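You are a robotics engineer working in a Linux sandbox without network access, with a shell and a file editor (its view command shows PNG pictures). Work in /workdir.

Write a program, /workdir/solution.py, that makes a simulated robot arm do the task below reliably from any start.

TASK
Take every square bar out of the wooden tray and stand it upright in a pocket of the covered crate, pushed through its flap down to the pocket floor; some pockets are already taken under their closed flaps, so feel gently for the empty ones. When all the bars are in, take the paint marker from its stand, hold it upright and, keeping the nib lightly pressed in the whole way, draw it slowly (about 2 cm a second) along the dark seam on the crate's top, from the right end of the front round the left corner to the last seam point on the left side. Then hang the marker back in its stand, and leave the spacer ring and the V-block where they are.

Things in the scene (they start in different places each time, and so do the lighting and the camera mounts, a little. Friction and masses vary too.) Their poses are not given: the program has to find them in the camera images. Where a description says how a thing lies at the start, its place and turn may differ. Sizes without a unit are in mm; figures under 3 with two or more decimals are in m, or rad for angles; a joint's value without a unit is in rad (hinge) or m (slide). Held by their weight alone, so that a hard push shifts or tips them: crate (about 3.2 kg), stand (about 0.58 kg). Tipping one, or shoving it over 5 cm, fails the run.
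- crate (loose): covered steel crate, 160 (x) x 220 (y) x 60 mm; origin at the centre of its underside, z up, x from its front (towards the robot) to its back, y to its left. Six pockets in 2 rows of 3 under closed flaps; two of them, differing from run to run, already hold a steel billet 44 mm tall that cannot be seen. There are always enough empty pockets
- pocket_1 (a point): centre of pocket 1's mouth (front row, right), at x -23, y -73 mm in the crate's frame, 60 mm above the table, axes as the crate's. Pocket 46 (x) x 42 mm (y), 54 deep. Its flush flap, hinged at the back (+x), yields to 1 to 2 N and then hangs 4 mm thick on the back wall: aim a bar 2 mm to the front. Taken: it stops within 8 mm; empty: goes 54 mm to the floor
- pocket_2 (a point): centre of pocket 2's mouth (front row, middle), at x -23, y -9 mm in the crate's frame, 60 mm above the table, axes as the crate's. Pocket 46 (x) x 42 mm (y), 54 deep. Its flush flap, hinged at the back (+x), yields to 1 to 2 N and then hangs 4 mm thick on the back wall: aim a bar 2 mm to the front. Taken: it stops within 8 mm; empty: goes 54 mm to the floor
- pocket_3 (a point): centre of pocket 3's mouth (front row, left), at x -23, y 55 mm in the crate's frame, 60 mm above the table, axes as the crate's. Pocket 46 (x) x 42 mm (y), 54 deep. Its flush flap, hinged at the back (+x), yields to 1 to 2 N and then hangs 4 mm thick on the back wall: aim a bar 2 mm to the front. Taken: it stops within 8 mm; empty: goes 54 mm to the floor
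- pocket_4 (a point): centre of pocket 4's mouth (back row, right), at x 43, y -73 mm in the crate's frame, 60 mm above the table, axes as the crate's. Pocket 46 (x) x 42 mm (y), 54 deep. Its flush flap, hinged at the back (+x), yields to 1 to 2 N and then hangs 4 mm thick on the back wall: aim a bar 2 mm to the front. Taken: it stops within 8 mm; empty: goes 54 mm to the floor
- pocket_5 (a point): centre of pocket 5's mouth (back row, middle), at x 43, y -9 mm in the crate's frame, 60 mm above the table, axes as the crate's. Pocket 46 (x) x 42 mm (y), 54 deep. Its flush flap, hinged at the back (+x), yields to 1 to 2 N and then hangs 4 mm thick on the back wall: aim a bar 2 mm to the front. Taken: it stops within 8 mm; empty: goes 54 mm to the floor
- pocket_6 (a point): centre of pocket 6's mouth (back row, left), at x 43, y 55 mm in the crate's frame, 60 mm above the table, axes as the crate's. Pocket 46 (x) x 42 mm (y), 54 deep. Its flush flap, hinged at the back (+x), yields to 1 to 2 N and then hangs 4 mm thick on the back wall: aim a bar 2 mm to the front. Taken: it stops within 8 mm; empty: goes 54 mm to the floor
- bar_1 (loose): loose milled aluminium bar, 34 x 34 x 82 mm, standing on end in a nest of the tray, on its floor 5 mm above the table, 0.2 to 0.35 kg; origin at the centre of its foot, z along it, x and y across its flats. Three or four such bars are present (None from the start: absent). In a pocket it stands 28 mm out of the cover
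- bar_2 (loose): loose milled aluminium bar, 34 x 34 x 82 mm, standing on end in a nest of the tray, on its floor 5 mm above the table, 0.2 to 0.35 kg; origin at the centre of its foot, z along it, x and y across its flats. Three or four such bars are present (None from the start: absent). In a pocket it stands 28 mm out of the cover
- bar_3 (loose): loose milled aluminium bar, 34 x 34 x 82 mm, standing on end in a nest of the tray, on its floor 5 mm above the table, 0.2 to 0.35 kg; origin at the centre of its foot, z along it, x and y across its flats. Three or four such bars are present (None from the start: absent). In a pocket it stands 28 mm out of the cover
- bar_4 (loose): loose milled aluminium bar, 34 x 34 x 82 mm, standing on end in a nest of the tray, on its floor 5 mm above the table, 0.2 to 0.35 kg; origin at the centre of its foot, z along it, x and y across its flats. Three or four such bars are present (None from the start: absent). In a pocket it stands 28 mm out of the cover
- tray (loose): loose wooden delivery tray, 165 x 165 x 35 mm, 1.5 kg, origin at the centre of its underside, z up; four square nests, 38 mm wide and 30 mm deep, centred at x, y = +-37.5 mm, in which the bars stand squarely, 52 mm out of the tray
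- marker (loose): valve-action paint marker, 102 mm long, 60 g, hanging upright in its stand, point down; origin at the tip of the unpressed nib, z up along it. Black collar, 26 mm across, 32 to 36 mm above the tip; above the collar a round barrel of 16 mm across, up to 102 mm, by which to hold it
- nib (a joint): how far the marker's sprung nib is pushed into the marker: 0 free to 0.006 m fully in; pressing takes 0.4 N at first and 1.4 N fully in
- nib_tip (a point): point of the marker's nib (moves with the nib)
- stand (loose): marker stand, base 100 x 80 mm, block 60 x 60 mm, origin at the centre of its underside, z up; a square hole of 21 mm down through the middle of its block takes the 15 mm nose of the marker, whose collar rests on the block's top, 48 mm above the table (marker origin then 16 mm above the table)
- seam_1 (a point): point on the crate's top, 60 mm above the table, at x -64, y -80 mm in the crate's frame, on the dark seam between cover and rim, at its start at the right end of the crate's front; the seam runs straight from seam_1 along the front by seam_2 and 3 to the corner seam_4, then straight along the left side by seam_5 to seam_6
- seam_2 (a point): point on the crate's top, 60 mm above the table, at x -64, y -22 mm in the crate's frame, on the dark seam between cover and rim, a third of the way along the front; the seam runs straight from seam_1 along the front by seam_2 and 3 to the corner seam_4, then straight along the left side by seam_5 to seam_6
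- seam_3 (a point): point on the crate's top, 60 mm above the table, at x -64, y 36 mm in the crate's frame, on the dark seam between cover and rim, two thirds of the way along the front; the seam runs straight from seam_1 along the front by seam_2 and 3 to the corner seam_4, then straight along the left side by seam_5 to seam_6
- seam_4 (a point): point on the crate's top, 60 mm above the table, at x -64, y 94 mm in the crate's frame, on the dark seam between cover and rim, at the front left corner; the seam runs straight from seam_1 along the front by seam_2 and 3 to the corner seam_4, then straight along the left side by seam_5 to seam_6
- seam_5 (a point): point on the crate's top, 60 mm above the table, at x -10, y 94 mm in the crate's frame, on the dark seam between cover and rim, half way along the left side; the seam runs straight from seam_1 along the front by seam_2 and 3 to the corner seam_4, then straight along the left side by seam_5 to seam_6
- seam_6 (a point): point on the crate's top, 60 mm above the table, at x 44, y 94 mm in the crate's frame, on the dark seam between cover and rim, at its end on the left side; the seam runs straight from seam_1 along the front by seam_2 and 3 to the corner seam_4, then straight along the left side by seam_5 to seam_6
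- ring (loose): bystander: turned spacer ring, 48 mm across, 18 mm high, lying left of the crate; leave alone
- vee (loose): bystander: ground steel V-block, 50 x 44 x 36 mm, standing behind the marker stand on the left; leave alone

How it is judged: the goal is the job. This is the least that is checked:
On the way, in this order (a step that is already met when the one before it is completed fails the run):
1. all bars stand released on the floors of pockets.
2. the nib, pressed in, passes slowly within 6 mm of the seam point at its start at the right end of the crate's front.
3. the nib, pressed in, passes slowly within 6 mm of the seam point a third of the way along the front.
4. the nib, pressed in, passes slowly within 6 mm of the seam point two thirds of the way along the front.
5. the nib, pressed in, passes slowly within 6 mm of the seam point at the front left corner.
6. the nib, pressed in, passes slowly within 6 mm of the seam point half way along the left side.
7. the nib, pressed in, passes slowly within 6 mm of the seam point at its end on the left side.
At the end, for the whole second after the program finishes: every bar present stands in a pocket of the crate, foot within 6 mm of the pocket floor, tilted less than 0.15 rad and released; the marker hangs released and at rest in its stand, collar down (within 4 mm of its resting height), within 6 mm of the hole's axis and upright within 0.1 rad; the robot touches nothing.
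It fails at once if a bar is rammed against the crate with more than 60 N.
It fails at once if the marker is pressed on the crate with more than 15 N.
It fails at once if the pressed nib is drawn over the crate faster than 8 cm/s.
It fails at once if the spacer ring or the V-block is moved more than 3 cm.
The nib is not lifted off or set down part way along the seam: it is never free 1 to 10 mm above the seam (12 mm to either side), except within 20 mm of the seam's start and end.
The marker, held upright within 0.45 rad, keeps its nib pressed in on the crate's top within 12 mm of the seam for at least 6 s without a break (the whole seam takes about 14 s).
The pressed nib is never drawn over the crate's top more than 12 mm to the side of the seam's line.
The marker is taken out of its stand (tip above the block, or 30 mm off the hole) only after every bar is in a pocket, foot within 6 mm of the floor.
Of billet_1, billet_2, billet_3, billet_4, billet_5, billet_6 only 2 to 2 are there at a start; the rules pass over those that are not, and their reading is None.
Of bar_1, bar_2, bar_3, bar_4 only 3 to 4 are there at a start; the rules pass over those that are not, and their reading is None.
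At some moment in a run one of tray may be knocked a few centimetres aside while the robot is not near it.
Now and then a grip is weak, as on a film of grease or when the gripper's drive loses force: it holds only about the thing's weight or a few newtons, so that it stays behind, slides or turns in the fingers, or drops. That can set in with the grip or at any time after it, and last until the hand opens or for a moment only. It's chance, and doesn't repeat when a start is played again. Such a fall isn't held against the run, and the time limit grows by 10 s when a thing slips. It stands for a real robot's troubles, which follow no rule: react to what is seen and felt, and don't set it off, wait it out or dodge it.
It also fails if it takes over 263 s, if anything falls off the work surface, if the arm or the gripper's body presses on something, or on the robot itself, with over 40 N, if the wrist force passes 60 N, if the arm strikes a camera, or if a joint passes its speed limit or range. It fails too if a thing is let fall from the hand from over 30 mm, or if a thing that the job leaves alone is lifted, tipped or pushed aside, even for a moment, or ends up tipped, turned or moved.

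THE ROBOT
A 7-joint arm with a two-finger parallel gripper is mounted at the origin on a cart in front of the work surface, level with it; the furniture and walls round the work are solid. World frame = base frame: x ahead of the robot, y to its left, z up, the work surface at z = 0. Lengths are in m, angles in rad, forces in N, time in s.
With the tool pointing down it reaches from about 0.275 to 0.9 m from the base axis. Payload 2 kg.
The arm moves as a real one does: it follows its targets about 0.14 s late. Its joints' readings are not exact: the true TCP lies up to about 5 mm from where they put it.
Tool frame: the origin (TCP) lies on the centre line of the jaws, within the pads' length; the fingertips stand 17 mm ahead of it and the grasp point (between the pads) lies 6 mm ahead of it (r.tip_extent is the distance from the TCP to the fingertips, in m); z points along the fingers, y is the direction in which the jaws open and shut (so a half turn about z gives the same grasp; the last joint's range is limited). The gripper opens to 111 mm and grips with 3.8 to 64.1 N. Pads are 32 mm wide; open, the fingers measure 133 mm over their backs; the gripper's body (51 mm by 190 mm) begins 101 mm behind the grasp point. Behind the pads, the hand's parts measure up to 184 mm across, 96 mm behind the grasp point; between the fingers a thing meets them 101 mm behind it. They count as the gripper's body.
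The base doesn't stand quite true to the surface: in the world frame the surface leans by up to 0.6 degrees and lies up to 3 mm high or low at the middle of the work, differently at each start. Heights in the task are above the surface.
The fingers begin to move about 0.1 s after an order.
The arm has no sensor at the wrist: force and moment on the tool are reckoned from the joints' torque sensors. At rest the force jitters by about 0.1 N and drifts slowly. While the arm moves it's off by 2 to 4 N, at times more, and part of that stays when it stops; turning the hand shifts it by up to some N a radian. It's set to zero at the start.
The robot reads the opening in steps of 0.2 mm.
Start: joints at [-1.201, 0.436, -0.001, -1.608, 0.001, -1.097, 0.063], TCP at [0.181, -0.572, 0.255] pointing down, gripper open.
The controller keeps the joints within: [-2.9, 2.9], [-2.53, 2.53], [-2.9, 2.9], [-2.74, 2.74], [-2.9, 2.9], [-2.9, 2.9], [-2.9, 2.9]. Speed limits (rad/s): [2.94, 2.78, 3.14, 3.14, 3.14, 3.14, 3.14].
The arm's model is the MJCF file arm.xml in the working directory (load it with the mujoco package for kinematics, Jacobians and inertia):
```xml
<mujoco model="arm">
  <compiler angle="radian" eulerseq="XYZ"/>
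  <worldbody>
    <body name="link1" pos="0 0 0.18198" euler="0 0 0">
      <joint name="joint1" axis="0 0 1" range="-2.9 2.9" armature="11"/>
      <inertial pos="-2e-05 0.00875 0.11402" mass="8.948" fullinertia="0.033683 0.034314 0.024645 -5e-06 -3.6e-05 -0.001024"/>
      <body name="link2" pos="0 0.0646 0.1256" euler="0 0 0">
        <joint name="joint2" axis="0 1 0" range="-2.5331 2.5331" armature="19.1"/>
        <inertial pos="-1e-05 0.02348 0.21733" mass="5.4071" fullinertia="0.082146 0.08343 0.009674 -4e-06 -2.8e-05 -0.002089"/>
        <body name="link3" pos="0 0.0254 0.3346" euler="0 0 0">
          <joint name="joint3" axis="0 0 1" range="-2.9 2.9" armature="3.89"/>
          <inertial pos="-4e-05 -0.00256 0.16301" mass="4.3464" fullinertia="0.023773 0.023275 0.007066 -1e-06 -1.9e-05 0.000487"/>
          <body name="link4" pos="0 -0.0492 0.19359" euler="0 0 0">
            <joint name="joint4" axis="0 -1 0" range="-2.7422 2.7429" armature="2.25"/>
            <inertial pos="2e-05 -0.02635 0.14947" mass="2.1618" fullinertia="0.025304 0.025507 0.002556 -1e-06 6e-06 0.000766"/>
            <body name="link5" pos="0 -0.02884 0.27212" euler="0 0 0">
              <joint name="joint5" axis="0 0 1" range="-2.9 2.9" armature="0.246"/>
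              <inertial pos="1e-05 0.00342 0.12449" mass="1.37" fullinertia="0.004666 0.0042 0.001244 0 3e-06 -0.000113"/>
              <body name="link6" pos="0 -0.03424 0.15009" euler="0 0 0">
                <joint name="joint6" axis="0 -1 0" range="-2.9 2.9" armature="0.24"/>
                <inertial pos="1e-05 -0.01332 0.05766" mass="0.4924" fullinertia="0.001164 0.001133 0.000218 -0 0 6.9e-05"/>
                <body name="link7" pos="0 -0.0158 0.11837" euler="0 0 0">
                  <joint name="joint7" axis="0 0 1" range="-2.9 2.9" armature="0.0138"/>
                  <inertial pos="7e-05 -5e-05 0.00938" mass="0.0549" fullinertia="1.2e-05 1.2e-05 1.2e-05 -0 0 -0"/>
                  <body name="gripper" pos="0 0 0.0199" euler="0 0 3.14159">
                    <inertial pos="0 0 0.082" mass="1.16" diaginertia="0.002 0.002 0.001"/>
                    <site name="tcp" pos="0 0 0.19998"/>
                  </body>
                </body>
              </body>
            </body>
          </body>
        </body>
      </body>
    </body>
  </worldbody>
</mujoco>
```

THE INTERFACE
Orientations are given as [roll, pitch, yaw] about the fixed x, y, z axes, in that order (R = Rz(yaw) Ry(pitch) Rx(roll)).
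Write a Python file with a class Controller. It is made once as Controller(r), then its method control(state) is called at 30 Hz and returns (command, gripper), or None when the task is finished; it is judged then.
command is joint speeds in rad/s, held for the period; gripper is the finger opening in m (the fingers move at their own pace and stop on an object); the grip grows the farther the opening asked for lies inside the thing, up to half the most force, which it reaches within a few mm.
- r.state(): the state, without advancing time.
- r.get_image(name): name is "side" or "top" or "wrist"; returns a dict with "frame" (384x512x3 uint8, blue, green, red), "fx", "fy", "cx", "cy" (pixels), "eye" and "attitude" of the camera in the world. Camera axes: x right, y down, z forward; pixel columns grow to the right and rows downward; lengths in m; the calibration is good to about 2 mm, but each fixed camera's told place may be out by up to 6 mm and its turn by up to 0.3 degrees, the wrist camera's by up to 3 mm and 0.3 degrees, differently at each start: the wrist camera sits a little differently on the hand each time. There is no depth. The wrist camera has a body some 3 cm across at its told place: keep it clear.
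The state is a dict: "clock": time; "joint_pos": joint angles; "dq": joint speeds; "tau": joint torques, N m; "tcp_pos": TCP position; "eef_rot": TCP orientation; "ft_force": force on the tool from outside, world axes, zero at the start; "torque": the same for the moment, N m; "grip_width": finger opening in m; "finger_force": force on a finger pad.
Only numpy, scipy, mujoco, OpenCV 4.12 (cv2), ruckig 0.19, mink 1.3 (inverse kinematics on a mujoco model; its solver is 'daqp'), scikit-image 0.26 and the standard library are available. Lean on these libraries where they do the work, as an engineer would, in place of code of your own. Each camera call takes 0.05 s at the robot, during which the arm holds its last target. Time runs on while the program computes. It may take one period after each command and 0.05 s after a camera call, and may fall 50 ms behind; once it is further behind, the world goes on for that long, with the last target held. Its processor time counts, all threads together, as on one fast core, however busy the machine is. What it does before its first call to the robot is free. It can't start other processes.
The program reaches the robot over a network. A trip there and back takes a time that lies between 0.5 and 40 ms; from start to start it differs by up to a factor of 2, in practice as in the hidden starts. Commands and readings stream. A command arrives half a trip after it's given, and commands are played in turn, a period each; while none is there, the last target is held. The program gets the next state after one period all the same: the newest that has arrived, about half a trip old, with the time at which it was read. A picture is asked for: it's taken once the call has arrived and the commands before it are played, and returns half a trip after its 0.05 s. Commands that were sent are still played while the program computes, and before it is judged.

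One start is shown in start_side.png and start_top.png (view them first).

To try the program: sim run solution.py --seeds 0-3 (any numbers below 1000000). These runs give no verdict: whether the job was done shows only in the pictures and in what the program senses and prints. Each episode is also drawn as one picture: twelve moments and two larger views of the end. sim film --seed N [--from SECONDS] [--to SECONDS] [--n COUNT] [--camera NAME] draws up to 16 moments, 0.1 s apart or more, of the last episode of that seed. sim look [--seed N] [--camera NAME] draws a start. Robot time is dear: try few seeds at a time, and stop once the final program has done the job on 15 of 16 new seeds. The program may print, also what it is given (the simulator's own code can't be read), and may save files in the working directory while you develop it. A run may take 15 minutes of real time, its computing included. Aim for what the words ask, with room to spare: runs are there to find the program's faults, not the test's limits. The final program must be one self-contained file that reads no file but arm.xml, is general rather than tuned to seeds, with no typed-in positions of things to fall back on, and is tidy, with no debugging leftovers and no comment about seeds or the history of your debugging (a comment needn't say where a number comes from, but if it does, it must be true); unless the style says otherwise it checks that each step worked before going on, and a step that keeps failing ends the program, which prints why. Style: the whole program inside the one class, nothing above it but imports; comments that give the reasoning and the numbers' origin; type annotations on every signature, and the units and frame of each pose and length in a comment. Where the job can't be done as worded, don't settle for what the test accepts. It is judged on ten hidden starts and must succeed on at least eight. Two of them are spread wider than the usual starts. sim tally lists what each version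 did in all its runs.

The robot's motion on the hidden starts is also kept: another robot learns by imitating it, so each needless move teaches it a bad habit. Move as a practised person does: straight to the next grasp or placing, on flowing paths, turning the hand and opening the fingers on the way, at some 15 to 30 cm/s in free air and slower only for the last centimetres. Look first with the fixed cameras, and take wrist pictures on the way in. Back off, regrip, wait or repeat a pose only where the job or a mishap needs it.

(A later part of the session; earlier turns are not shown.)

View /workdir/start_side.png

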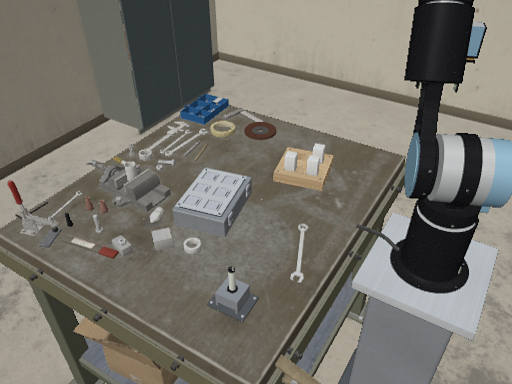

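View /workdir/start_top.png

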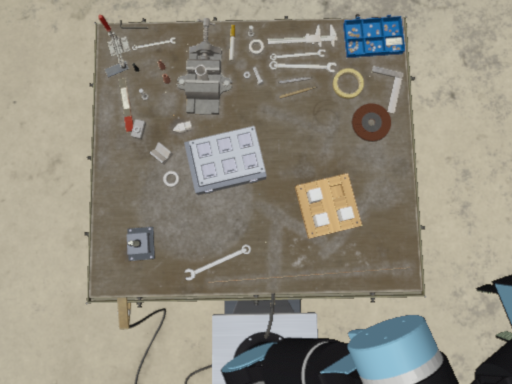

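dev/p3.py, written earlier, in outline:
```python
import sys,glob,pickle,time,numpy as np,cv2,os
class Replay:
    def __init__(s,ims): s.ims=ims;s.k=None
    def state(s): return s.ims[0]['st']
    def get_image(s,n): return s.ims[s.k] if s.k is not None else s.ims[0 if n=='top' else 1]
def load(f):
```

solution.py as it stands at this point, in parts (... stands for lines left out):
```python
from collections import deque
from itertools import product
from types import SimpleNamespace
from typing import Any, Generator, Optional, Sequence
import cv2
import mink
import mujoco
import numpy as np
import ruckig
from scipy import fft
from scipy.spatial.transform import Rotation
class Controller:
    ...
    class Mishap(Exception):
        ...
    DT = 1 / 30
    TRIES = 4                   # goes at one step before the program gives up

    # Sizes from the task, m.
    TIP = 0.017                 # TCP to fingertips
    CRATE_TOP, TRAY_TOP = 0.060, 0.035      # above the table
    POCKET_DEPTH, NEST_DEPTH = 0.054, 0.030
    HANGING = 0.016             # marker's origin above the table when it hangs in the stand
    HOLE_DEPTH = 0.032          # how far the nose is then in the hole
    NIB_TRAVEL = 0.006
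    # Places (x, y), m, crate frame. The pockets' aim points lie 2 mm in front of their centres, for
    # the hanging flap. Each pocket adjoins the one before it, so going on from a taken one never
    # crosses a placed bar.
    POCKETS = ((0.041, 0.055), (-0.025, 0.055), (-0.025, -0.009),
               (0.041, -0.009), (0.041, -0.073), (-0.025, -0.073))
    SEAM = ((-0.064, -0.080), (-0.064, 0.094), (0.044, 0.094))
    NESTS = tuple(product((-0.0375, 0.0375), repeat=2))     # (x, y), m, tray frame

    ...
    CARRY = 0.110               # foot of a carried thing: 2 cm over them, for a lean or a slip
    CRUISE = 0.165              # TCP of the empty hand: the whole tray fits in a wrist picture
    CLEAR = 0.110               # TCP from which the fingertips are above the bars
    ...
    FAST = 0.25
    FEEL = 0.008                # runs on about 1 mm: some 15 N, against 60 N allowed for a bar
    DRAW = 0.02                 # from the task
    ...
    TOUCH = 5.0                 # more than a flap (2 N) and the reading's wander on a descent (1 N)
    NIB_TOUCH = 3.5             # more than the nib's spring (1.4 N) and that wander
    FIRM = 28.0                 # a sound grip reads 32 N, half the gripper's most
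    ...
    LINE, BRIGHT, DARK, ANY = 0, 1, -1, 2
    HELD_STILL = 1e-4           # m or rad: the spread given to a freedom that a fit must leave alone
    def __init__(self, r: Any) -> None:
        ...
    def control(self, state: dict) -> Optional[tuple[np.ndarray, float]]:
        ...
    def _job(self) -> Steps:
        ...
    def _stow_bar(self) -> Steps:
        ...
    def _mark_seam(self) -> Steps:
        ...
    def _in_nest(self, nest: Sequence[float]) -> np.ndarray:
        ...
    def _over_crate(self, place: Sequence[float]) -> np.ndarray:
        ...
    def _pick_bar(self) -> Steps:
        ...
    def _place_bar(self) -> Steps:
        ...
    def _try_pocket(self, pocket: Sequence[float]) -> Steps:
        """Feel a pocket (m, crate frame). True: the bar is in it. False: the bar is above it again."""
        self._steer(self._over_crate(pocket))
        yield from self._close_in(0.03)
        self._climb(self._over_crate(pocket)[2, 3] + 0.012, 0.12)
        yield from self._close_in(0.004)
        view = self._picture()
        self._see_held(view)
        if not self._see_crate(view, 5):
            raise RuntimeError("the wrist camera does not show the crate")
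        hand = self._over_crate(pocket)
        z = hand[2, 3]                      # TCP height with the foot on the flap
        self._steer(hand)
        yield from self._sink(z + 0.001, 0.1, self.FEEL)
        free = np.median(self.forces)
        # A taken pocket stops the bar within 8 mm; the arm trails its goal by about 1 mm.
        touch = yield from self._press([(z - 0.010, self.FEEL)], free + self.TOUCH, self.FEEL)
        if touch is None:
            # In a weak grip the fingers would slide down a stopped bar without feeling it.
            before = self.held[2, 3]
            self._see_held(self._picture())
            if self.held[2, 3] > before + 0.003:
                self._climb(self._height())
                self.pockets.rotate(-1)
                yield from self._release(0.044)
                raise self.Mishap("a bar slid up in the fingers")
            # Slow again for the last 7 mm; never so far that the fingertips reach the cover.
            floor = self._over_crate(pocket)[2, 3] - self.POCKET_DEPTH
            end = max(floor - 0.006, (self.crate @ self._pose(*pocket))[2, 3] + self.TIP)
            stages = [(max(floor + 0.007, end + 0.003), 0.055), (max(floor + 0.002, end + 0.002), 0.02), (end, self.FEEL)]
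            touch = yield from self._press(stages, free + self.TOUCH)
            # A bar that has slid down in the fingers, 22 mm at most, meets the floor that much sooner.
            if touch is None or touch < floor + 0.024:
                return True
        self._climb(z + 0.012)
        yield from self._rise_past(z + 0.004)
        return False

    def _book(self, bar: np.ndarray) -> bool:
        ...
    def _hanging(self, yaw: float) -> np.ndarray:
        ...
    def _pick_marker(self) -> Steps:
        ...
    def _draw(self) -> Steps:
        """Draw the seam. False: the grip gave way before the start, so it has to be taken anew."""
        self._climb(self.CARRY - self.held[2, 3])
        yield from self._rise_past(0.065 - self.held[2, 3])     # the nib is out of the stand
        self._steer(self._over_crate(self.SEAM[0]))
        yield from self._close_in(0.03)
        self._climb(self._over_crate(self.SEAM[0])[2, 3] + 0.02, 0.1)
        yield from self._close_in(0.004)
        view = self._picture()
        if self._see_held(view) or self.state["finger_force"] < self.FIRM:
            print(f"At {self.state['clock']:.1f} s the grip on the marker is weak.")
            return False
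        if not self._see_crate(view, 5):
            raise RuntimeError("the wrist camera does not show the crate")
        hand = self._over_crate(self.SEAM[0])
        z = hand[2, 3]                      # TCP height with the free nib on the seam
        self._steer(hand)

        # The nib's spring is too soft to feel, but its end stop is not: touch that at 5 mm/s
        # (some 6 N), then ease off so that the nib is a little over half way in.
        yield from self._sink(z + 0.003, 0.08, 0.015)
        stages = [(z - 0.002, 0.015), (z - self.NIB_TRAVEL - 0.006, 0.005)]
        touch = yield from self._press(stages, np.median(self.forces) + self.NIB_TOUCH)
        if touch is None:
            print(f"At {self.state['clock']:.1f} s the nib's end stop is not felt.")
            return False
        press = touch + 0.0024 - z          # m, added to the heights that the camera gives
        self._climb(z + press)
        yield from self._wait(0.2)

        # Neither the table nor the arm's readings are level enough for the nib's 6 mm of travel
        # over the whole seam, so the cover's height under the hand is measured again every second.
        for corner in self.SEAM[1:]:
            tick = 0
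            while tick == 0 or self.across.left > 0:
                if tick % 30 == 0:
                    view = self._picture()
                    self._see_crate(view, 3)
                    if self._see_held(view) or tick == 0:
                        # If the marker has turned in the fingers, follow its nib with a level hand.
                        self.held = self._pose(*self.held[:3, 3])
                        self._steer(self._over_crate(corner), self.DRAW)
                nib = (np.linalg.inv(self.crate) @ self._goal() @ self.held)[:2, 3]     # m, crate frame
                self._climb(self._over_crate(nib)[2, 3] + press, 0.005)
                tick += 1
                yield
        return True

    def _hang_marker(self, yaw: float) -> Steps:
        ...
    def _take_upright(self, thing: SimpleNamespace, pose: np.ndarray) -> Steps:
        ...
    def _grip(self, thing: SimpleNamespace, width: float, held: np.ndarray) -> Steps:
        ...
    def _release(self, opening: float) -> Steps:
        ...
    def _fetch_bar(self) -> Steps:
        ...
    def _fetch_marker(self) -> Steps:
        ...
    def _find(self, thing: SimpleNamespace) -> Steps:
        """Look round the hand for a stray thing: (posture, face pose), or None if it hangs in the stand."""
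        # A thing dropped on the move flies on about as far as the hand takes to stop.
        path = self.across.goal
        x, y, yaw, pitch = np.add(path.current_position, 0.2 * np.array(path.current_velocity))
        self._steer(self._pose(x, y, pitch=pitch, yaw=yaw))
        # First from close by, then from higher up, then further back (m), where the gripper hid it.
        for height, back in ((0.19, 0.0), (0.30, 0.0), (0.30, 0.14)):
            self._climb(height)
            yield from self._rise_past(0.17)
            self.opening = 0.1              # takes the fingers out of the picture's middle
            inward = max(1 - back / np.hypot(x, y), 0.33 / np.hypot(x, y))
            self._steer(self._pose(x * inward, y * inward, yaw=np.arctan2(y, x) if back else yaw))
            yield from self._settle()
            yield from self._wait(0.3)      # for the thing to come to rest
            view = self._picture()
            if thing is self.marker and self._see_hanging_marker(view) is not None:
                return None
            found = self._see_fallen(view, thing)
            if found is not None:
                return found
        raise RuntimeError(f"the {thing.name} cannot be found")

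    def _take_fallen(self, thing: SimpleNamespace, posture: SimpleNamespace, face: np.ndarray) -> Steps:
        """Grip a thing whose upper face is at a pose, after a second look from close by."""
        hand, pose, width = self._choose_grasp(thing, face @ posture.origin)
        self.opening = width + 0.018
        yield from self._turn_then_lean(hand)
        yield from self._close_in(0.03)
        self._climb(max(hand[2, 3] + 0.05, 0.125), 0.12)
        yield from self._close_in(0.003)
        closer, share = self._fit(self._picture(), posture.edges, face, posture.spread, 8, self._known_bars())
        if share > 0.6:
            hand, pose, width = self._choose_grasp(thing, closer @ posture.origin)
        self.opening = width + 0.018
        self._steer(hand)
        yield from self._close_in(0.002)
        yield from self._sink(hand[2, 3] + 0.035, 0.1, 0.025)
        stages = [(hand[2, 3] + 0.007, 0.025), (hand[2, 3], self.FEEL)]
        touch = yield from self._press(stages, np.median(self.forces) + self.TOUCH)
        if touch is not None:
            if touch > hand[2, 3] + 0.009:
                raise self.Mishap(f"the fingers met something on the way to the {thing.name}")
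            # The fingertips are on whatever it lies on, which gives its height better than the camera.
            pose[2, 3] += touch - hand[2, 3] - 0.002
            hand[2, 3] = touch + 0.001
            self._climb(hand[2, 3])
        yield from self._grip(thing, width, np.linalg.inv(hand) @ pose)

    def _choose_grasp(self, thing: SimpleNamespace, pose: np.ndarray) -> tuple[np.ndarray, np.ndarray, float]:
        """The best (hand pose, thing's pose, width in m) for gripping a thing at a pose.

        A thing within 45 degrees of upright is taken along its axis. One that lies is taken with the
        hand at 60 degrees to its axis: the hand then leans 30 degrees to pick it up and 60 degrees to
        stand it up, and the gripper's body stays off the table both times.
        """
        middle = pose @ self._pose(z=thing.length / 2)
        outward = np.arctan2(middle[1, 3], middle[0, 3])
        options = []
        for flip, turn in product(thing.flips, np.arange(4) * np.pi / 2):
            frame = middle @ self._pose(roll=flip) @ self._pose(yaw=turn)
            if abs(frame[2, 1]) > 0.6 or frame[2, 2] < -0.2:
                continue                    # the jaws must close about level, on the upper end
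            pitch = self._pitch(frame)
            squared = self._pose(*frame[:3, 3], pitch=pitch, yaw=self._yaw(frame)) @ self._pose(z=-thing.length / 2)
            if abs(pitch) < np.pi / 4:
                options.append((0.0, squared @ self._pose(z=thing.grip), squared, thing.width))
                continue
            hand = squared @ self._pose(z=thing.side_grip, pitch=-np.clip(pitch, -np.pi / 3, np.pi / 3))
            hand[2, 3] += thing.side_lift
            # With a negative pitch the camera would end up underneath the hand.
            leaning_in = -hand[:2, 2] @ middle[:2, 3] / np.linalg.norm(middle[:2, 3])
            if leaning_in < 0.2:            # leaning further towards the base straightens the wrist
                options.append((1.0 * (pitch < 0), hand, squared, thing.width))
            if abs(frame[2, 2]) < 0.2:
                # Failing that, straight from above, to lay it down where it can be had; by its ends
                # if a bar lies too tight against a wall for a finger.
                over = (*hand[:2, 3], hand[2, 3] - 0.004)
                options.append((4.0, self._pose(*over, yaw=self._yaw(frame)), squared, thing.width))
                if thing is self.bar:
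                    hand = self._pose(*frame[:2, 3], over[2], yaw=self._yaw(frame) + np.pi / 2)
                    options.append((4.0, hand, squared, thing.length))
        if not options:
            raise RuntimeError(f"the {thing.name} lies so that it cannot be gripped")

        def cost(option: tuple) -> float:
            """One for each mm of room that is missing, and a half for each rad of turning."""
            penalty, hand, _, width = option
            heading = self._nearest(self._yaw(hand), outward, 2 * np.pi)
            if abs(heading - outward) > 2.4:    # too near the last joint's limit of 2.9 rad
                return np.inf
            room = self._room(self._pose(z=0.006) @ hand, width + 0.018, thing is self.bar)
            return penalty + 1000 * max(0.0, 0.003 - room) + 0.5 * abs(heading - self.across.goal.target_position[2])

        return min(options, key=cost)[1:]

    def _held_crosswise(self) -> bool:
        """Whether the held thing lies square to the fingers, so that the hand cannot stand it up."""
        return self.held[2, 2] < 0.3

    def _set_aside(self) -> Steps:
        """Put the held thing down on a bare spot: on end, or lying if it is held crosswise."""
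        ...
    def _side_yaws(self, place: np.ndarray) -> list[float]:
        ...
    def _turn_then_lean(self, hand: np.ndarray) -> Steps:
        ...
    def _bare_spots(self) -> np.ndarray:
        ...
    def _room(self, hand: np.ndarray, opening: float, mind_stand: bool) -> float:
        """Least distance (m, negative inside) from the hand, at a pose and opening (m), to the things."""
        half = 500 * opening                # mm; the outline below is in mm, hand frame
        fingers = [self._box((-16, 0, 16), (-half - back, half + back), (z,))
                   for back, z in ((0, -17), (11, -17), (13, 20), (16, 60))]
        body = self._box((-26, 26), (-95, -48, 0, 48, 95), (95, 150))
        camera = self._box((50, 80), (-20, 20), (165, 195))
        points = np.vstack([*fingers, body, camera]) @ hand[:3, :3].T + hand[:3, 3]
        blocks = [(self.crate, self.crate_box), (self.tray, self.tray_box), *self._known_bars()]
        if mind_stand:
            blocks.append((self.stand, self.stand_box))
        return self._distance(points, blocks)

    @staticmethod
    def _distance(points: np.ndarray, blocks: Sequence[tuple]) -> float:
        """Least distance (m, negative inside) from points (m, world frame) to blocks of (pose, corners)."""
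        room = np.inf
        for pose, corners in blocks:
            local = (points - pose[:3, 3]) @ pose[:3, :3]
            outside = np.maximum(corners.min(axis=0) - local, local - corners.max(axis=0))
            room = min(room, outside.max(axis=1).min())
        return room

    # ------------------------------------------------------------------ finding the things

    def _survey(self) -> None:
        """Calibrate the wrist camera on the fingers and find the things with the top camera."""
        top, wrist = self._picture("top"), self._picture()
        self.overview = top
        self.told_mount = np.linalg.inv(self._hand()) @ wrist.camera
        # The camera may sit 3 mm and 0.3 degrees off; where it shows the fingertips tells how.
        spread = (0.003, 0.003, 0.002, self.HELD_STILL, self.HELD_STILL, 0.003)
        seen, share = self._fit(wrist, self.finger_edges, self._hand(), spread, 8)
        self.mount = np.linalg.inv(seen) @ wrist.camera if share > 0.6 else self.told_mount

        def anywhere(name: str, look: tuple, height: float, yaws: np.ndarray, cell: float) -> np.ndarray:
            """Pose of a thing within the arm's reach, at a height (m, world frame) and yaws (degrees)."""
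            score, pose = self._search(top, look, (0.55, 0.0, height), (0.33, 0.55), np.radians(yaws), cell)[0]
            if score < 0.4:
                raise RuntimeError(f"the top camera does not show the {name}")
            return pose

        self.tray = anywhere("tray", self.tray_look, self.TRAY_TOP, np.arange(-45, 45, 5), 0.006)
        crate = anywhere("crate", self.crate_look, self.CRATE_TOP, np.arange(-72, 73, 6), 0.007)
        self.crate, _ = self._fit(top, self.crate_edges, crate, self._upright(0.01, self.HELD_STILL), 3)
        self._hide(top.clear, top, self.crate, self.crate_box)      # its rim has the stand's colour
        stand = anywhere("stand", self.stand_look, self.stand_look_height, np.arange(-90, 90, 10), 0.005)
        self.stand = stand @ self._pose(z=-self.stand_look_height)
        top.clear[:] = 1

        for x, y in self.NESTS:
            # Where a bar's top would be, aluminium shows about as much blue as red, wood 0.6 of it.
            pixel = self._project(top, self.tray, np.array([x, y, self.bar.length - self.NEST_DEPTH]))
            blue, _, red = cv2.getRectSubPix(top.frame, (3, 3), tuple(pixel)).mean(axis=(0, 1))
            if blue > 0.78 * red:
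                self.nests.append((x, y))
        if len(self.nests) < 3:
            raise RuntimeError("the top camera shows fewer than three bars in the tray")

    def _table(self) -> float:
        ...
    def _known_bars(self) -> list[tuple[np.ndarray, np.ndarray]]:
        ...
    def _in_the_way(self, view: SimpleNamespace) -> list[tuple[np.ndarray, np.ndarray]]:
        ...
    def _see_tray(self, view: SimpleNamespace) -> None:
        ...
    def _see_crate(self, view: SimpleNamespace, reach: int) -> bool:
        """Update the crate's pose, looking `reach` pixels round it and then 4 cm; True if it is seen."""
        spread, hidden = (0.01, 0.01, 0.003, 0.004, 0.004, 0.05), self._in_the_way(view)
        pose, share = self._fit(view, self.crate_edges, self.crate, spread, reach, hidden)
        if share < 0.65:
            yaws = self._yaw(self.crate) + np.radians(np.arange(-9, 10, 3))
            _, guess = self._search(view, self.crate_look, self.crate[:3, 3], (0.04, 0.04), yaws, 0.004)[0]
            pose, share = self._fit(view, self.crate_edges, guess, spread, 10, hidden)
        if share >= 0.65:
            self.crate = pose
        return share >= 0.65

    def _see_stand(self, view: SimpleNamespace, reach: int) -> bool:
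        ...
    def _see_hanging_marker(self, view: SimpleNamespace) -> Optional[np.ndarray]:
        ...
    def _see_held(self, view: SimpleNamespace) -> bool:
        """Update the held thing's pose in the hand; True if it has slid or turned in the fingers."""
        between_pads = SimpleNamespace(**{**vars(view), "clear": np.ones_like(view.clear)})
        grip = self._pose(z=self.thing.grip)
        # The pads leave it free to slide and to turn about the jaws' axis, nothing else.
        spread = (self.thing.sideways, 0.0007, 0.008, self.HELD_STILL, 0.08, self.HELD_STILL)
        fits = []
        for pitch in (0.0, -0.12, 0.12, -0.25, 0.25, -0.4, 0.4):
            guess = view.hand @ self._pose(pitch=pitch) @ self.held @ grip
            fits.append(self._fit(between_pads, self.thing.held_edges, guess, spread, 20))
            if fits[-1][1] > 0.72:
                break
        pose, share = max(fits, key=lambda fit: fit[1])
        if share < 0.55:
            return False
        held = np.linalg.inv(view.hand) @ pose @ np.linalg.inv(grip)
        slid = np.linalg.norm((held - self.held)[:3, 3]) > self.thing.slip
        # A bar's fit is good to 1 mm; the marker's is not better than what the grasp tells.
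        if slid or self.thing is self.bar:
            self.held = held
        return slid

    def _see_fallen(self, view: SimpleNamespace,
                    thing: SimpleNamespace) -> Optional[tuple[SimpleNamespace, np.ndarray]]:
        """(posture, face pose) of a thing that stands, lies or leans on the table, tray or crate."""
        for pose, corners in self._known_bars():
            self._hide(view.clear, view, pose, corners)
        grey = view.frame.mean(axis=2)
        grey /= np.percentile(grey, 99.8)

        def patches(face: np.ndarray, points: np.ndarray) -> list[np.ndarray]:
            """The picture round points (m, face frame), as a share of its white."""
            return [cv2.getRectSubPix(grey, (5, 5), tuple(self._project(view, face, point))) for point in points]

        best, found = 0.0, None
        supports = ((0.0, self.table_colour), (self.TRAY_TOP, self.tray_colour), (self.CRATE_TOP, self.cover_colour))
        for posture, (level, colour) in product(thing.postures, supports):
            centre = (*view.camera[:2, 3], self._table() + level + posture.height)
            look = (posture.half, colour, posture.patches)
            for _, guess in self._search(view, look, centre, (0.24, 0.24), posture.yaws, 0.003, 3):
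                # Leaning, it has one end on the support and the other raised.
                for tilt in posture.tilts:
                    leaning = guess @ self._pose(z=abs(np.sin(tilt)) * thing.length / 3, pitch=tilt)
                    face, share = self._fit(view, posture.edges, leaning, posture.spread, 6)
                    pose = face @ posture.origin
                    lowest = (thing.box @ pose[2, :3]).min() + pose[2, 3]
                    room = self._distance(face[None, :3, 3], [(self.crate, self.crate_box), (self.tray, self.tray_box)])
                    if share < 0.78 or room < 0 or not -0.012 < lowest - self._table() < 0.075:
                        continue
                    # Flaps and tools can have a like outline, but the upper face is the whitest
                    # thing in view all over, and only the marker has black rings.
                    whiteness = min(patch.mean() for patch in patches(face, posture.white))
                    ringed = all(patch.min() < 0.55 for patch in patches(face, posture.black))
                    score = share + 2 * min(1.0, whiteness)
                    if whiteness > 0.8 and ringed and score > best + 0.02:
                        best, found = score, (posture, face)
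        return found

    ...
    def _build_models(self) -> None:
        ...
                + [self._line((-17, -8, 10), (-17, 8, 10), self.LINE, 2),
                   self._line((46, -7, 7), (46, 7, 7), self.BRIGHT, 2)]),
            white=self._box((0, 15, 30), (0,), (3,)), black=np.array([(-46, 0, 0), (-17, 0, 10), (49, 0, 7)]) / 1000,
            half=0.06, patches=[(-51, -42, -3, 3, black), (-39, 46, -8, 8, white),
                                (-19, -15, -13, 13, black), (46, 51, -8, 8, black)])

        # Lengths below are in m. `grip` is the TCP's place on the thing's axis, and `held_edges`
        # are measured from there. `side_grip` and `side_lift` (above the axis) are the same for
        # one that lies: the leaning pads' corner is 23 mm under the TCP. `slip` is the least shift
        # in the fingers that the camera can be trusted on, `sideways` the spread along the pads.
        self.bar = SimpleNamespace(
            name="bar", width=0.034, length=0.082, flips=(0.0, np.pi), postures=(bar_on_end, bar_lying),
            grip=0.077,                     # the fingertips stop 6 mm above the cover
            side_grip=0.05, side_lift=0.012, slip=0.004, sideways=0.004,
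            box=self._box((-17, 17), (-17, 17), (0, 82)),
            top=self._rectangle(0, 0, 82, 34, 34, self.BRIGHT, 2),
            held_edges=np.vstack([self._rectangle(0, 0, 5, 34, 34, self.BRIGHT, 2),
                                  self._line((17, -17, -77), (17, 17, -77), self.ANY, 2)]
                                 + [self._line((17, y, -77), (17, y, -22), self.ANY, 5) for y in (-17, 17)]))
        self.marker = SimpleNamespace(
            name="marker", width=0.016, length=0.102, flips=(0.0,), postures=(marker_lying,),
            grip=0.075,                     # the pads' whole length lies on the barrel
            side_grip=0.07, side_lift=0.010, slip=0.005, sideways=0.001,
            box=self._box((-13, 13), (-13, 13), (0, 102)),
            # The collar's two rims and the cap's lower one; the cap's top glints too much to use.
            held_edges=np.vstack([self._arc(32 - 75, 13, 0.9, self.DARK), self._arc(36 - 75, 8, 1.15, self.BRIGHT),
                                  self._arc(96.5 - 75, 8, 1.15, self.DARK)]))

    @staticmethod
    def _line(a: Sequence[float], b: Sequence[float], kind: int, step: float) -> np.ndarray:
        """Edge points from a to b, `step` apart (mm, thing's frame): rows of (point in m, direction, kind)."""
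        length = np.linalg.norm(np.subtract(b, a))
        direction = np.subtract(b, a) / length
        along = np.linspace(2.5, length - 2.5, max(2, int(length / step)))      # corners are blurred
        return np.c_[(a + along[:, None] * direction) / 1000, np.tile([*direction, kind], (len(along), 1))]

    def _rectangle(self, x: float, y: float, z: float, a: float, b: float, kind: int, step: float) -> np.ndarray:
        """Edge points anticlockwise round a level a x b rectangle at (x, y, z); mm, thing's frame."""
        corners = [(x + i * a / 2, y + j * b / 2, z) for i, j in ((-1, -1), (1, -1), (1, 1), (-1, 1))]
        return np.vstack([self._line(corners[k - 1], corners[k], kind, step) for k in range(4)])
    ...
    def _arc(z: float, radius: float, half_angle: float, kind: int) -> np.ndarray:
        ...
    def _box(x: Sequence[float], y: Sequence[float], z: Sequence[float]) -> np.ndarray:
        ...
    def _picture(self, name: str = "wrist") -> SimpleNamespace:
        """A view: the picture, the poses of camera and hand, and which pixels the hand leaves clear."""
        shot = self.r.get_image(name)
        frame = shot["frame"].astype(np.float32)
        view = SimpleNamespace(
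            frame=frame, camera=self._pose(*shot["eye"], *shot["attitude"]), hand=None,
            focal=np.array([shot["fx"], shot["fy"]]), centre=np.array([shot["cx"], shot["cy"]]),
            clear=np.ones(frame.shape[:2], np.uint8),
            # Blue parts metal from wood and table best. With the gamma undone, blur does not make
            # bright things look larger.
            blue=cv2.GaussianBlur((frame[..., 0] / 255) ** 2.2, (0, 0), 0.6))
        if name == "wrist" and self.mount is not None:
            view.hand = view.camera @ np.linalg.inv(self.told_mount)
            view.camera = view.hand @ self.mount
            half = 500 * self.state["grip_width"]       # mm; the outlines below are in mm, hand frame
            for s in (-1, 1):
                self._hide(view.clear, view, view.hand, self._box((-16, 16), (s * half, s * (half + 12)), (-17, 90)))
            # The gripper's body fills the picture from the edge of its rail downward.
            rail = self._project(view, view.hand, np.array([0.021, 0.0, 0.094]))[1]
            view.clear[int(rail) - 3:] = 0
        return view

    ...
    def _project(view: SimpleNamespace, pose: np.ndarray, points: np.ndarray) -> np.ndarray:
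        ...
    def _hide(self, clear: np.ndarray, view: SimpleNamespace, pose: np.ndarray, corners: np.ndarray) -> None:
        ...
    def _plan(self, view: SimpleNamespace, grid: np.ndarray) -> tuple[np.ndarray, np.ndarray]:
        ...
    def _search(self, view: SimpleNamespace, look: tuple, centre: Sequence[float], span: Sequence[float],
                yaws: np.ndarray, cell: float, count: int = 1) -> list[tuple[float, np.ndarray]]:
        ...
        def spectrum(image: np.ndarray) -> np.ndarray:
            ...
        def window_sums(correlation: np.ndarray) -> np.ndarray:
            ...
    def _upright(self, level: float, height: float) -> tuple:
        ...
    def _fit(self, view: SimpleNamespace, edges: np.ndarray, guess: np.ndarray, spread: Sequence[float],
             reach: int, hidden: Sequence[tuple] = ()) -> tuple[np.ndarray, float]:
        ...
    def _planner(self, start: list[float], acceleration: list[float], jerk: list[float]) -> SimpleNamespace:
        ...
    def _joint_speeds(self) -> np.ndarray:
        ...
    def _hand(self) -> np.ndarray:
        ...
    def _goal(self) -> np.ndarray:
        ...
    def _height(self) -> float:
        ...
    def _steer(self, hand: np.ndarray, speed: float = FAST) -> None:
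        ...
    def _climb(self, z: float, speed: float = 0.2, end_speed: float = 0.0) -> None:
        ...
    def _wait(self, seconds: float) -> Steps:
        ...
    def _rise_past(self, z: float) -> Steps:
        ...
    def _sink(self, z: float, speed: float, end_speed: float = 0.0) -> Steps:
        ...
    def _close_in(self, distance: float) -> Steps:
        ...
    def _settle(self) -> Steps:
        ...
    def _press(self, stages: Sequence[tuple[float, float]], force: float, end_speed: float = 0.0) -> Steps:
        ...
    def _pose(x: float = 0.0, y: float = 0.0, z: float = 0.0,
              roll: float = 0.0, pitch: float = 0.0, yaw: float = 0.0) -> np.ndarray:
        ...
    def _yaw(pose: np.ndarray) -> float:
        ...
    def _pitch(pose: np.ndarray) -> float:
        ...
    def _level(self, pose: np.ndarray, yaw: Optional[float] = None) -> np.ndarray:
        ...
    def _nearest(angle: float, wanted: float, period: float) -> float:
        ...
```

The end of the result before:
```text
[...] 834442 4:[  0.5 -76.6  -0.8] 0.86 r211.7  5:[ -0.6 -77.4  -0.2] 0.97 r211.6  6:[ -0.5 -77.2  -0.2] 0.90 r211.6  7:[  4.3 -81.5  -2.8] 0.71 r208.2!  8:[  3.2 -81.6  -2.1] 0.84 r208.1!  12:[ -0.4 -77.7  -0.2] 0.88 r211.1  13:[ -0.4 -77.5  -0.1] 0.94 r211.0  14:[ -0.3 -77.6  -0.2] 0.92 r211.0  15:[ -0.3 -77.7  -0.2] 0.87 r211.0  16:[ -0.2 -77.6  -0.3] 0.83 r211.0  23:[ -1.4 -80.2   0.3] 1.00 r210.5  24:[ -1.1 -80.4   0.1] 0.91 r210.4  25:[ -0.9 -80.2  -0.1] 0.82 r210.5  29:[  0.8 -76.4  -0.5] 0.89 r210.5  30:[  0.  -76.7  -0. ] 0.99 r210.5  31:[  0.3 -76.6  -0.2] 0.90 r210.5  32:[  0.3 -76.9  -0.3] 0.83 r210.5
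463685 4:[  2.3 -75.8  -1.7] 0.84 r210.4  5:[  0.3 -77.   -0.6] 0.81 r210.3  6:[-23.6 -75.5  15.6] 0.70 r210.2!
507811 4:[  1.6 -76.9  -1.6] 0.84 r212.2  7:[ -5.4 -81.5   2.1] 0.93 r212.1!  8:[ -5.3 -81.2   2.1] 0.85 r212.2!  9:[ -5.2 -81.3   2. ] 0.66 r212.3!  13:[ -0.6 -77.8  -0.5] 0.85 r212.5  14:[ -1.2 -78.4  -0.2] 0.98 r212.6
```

```bash
cd /workdir; python - <<'E'
exec(open('dev/ed.py').read())
between("        if touch is None:\n            # In a weak grip","            # Slow again",'''        before = self.held[2, 3]
        if touch is None:
            # In a weak grip the fingers would slide down a stopped bar without feeling it.
            self._see_held(self._picture())
        if touch is None and self.held[2, 3] < before + 0.003:
''')
rep("if fits[-1][1] > 0.72:","if fits[-1][1] > 0.75:")
rep("        if share < 0.55:\n            return False","        if share < 0.68:\n            return False")
between("            hand = squared @ self._pose(z=thing.side_grip","        def cost(",'''            for along in thing.side_grips:
                hand = squared @ self._pose(z=along, pitch=-np.clip(pitch, -np.pi / 3, np.pi / 3))
                hand[2, 3] += thing.side_lift
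                off_centre = 20 * abs(along - thing.side_grips[0])
                leaning_in = -hand[:2, 2] @ middle[:2, 3] / np.linalg.norm(middle[:2, 3])
                # Leaning further towards the base would straighten the wrist. With a negative
                # pitch the camera ends up underneath the hand.
                if leaning_in < 0.2:
                    options.append((off_centre + (pitch < 0), hand, squared, thing.width))
                # Failing that, straight from above, to lay it down where it can be had.
                if abs(frame[2, 2]) < 0.2:
                    hand = self._pose(*hand[:2, 3], hand[2, 3] - 0.004, yaw=self._yaw(frame))
                    options.append((off_centre + 4, hand, squared, thing.width))
            # By its ends, if a bar lies too tight against a wall for a finger.
            if abs(frame[2, 2]) < 0.2 and thing is self.bar:
                hand = self._pose(*frame[:2, 3], frame[2, 3] + 0.008, yaw=self._yaw(frame) + np.pi / 2)
                options.append((4.0, hand, squared, thing.length))

''')
between("        def cost(","    def _held_crosswise",'''        best, choice = np.inf, None
        for penalty, hand, squared, width in options:
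            heading = self._nearest(self._yaw(hand), outward, 2 * np.pi)
            # Raised a little, so that whatever the thing lies on is not counted as in the way.
            room = self._room(self._pose(z=0.006) @ hand, width + self.SPARE, thing is self.bar)
            # One for each mm short of 4 mm of room, and a half for each rad of turning.
            cost = penalty + 1000 * max(0.0, 0.004 - room) + 0.5 * abs(heading - self.across.goal.target_position[2])
            if room > -0.002 and abs(heading - outward) < 2.4 and cost < best:      # joint 7 ends at 2.9
                best, choice = cost, (hand, squared, width)
        if choice is None:
            raise RuntimeError(f"the {thing.name} lies so that the fingers cannot get at it")
        return choice

''')
s=s.replace("width + 0.018","width + self.SPARE")
rep("    NIB_TRAVEL = 0.006\n","    NIB_TRAVEL = 0.006\n    SPARE = 0.014               # added to a fallen thing's width when reaching for it\n")
rep("side_grip=0.05, side_lift=0.012","side_grips=(0.05, 0.035, 0.065), side_lift=0.012")
rep("side_grip=0.07, side_lift=0.010","side_grips=(0.07, 0.056, 0.086), side_lift=0.010")
rep("`side_grip` and `side_lift` (above the axis) are the same for\n        # one that lies:","`side_grips` and `side_lift` (above the axis) give the places on\n        # one that lies:")
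between("        fingers = [self._box((-16, 0, 16)","        body =",'''        fingers = self._box(range(-16, 17, 8), (-half - 12, -half, half, half + 12), range(-17, 96, 14))
''')
rep("[*fingers, body, camera]","[fingers, body, camera]")
rep('''        yield from self._sink(hand[2, 3] + 0.035, 0.1, 0.025)
        stages = [(hand[2, 3] + 0.007, 0.025)''','''        # Feeling all the way down, as there may be little room; 25 mm/s runs on for about 35 N.
        stages = [(hand[2, 3] + 0.007, 0.025)''')
rep("self._climb(max(hand[2, 3] + 0.05, 0.125), 0.12)","self._climb(max(hand[2, 3] + 0.045, 0.12), 0.12)")
between("        best, found = 0.0, None","        return found",'''        # Against the bluish cover a bar shows better in red.
        in_red = SimpleNamespace(**{**vars(view), "light": self._light(view.frame[..., 2])})
        solids = [(self.crate, self.crate_box), (self.tray, self.tray_box)]
        # What it may rest on: height above the table, colour, and where and how far to look (m, world frame).
        supports = ((0.0, self.table_colour, view.camera, 0.24, view),
                    (self.TRAY_TOP, self.tray_colour, self.tray, 0.1, view),
                    (self.TRAY_TOP - self.NEST_DEPTH, self.tray_colour, self.tray, 0.06, view),
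                    (self.CRATE_TOP, self.cover_colour, self.crate, 0.12, in_red),
                    (self.CRATE_TOP - self.POCKET_DEPTH, self.cover_colour, self.crate, 0.1, in_red))
        best, found = 0.0, None
        for posture, (level, colour, around, span, tinted) in product(thing.postures, supports):
            centre = (*around[:2, 3], self._table() + level + posture.height)
            look = (posture.half, colour, posture.patches)
            matches = self._search(view, look, centre, (span, span), posture.yaws, 0.003, 4)
            for (_, guess), tilt in product(matches, posture.tilts):
                # Leaning, it has one end on the support and the other raised.
                leaning = guess @ self._pose(z=abs(np.sin(tilt)) * thing.length / 3, pitch=tilt)
                face, share = self._fit(tinted, posture.edges, leaning, posture.spread, 6)
                pose = face @ posture.origin
                lowest = (thing.box @ pose[2, :3]).min() + pose[2, 3] - self._table()
                if share < 0.6 or not -0.012 < lowest < 0.075 or self._distance(face[None, :3, 3], solids) < 0:
                    continue
                # Flaps and tools can have a like outline, but the upper face is evenly as white as
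                # anything in view, and only the marker has black rings.
                whites = [patch.mean() for patch in patches(face, posture.white)]
                ringed = all(patch.min() < 0.55 for patch in patches(face, posture.black))
                score = share + 2 * min(1.0, *whites)
                if ringed and min(whites) > 0.9 * max(whites) and score > max(2.5, best + 0.02):
                    best, found = score, (posture, face)
''')
between("            # Blue parts metal","        if name ==",'''            light=self._light(frame[..., 0]))       # blue parts metal from wood and table best
''')
rep("view.blue","view.light")
rep("    @staticmethod\n    def _project(",'''    @staticmethod
    def _light(channel: np.ndarray) -> np.ndarray:
        """A colour channel, smoothed and with its gamma undone, so that blur does not shift edges."""
        return cv2.GaussianBlur((channel / 255) ** 2.2, (0, 0), 0.6)

    @staticmethod
    def _project(''')
save()
E
cat > dev/p9.py <<'E'
import sys;sys.path.insert(0,'dev')
from p3 import *
import re
def setup(c,txt,k):
    for t in txt:
        if int(t.split('#')[1].split()[0])>=k: break
        if "crate_edges" in t: v=np.array(t.split('] [')[1].split(']')[0].split(),float);c.crate=c._pose(*v[:3]/1e3,*np.radians(v[3:]))
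def run(f,ks,th='bar',placed=(),keep=None):
    c,view,ims,txt,log=load(f);th=getattr(c,th)
    for k in ks:
        setup(c,txt,k);c.placed=[c.crate@c._pose(*c.POCKETS[i],-.054) for i in placed]
        if keep is not None: c.nests=sorted(c.nests,key=lambda n:np.linalg.norm((c._in_nest(n)-c.crate)[:2,3]))[-keep:]
        v=view(k);t=time.process_time();o=c._see_fallen(v,th);t=time.process_time()-t
        print(f,k,th.name,'%.1fs'%t,o and (o[0].on_end,show(o[1]),Base._fit(c,v,o[0].edges,o[1],o[0].spread,2)[1]))
if __name__=='__main__':
    run('463685',(7,8,9),keep=3);run('507811',(5,6),keep=3);run('507811',(16,17,18),placed=(0,),keep=2)
    run('096600',(4,5,10,11,14,15),keep=2);run('096600',(17,18,4,11),'marker',keep=1)
    run('834442',(21,),placed=(1,3),keep=1);run('834442',(41,42,37),placed=(1,3,4,5),keep=4)
E
python dev/p9.py
```

```text
463685 7 bar 1.8s (False, array([618.8,  -0.6,  96. ,   1.1,   4.1,  84.8]), np.float64(0.7846153846153846))
463685 8 bar 1.8s (False, array([623.5,   3.7, 120.2,   3.5,  25.8,  87.8]), np.float64(0.7368421052631579))
463685 9 bar 1.8s (False, array([619.3,  -0.4,  95.8,   0.5,  -1.1,  84. ]), np.float64(0.868421052631579))
507811 5 bar 1.7s (True, array([ 489.9, -172.9,   83.8,   -0.4,   -0.7,   78.9]), np.float64(1.0))
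507811 6 bar 1.7s (True, array([ 491.3, -175.3,   84.9,   -2. ,    0.8,   78.9]), np.float64(1.0))
507811 16 bar 1.8s (True, array([488.5,  95.2,  87.2,   1.3,  -1.7,  81.8]), np.float64(0.8382352941176471))
507811 17 bar 1.8s (True, array([489.9,  95.9,  92.6,  -3. ,   0.8,  81.4]), np.float64(0.8235294117647058))
507811 18 bar 1.7s (True, array([489.7,  94.9,  87.5,  -3.5,   2.7,  82. ]), np.float64(1.0))
096600 4 bar 1.4s (False, array([560.2, -25.6,  37.7,   0.3,   0.6, 106.2]), np.float64(1.0))
096600 5 bar 1.4s (False, array([560.8, -24.9,  41.5,   0.5,   2.1, 106.6]), np.float64(1.0))
096600 10 bar 1.4s (False, array([674.1,  65.4,  93.6,  -0.4,  -0.4,  14.3]), np.float64(0.868421052631579))
096600 11 bar 1.6s (False, array([559.6, -22.6,  39.1,   0.5,  -1.3, 105.9]), np.float64(1.0))
096600 14 bar 1.7s None
096600 15 bar 1.7s None
096600 17 marker 1.7s (False, array([507. , 182.4,  11.5,   0.1,   4.8, -54.9]), np.float64(0.8524590163934426))
096600 18 marker 1.5s (False, array([506.7, 183.5,  12.2,   0.1,   4.8, -54.9]), np.float64(0.9180327868852459))
096600 4 marker 1.6s None
096600 11 marker 1.8s None
834442 21 bar 1.9s (True, array([ 594. , -235.3,   88.5,    0.2,   -0.1,   25.8]), np.float64(1.0))
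834442 41 bar 1.9s None
834442 42 bar 2.1s None
834442 37 bar 1.9s None
```

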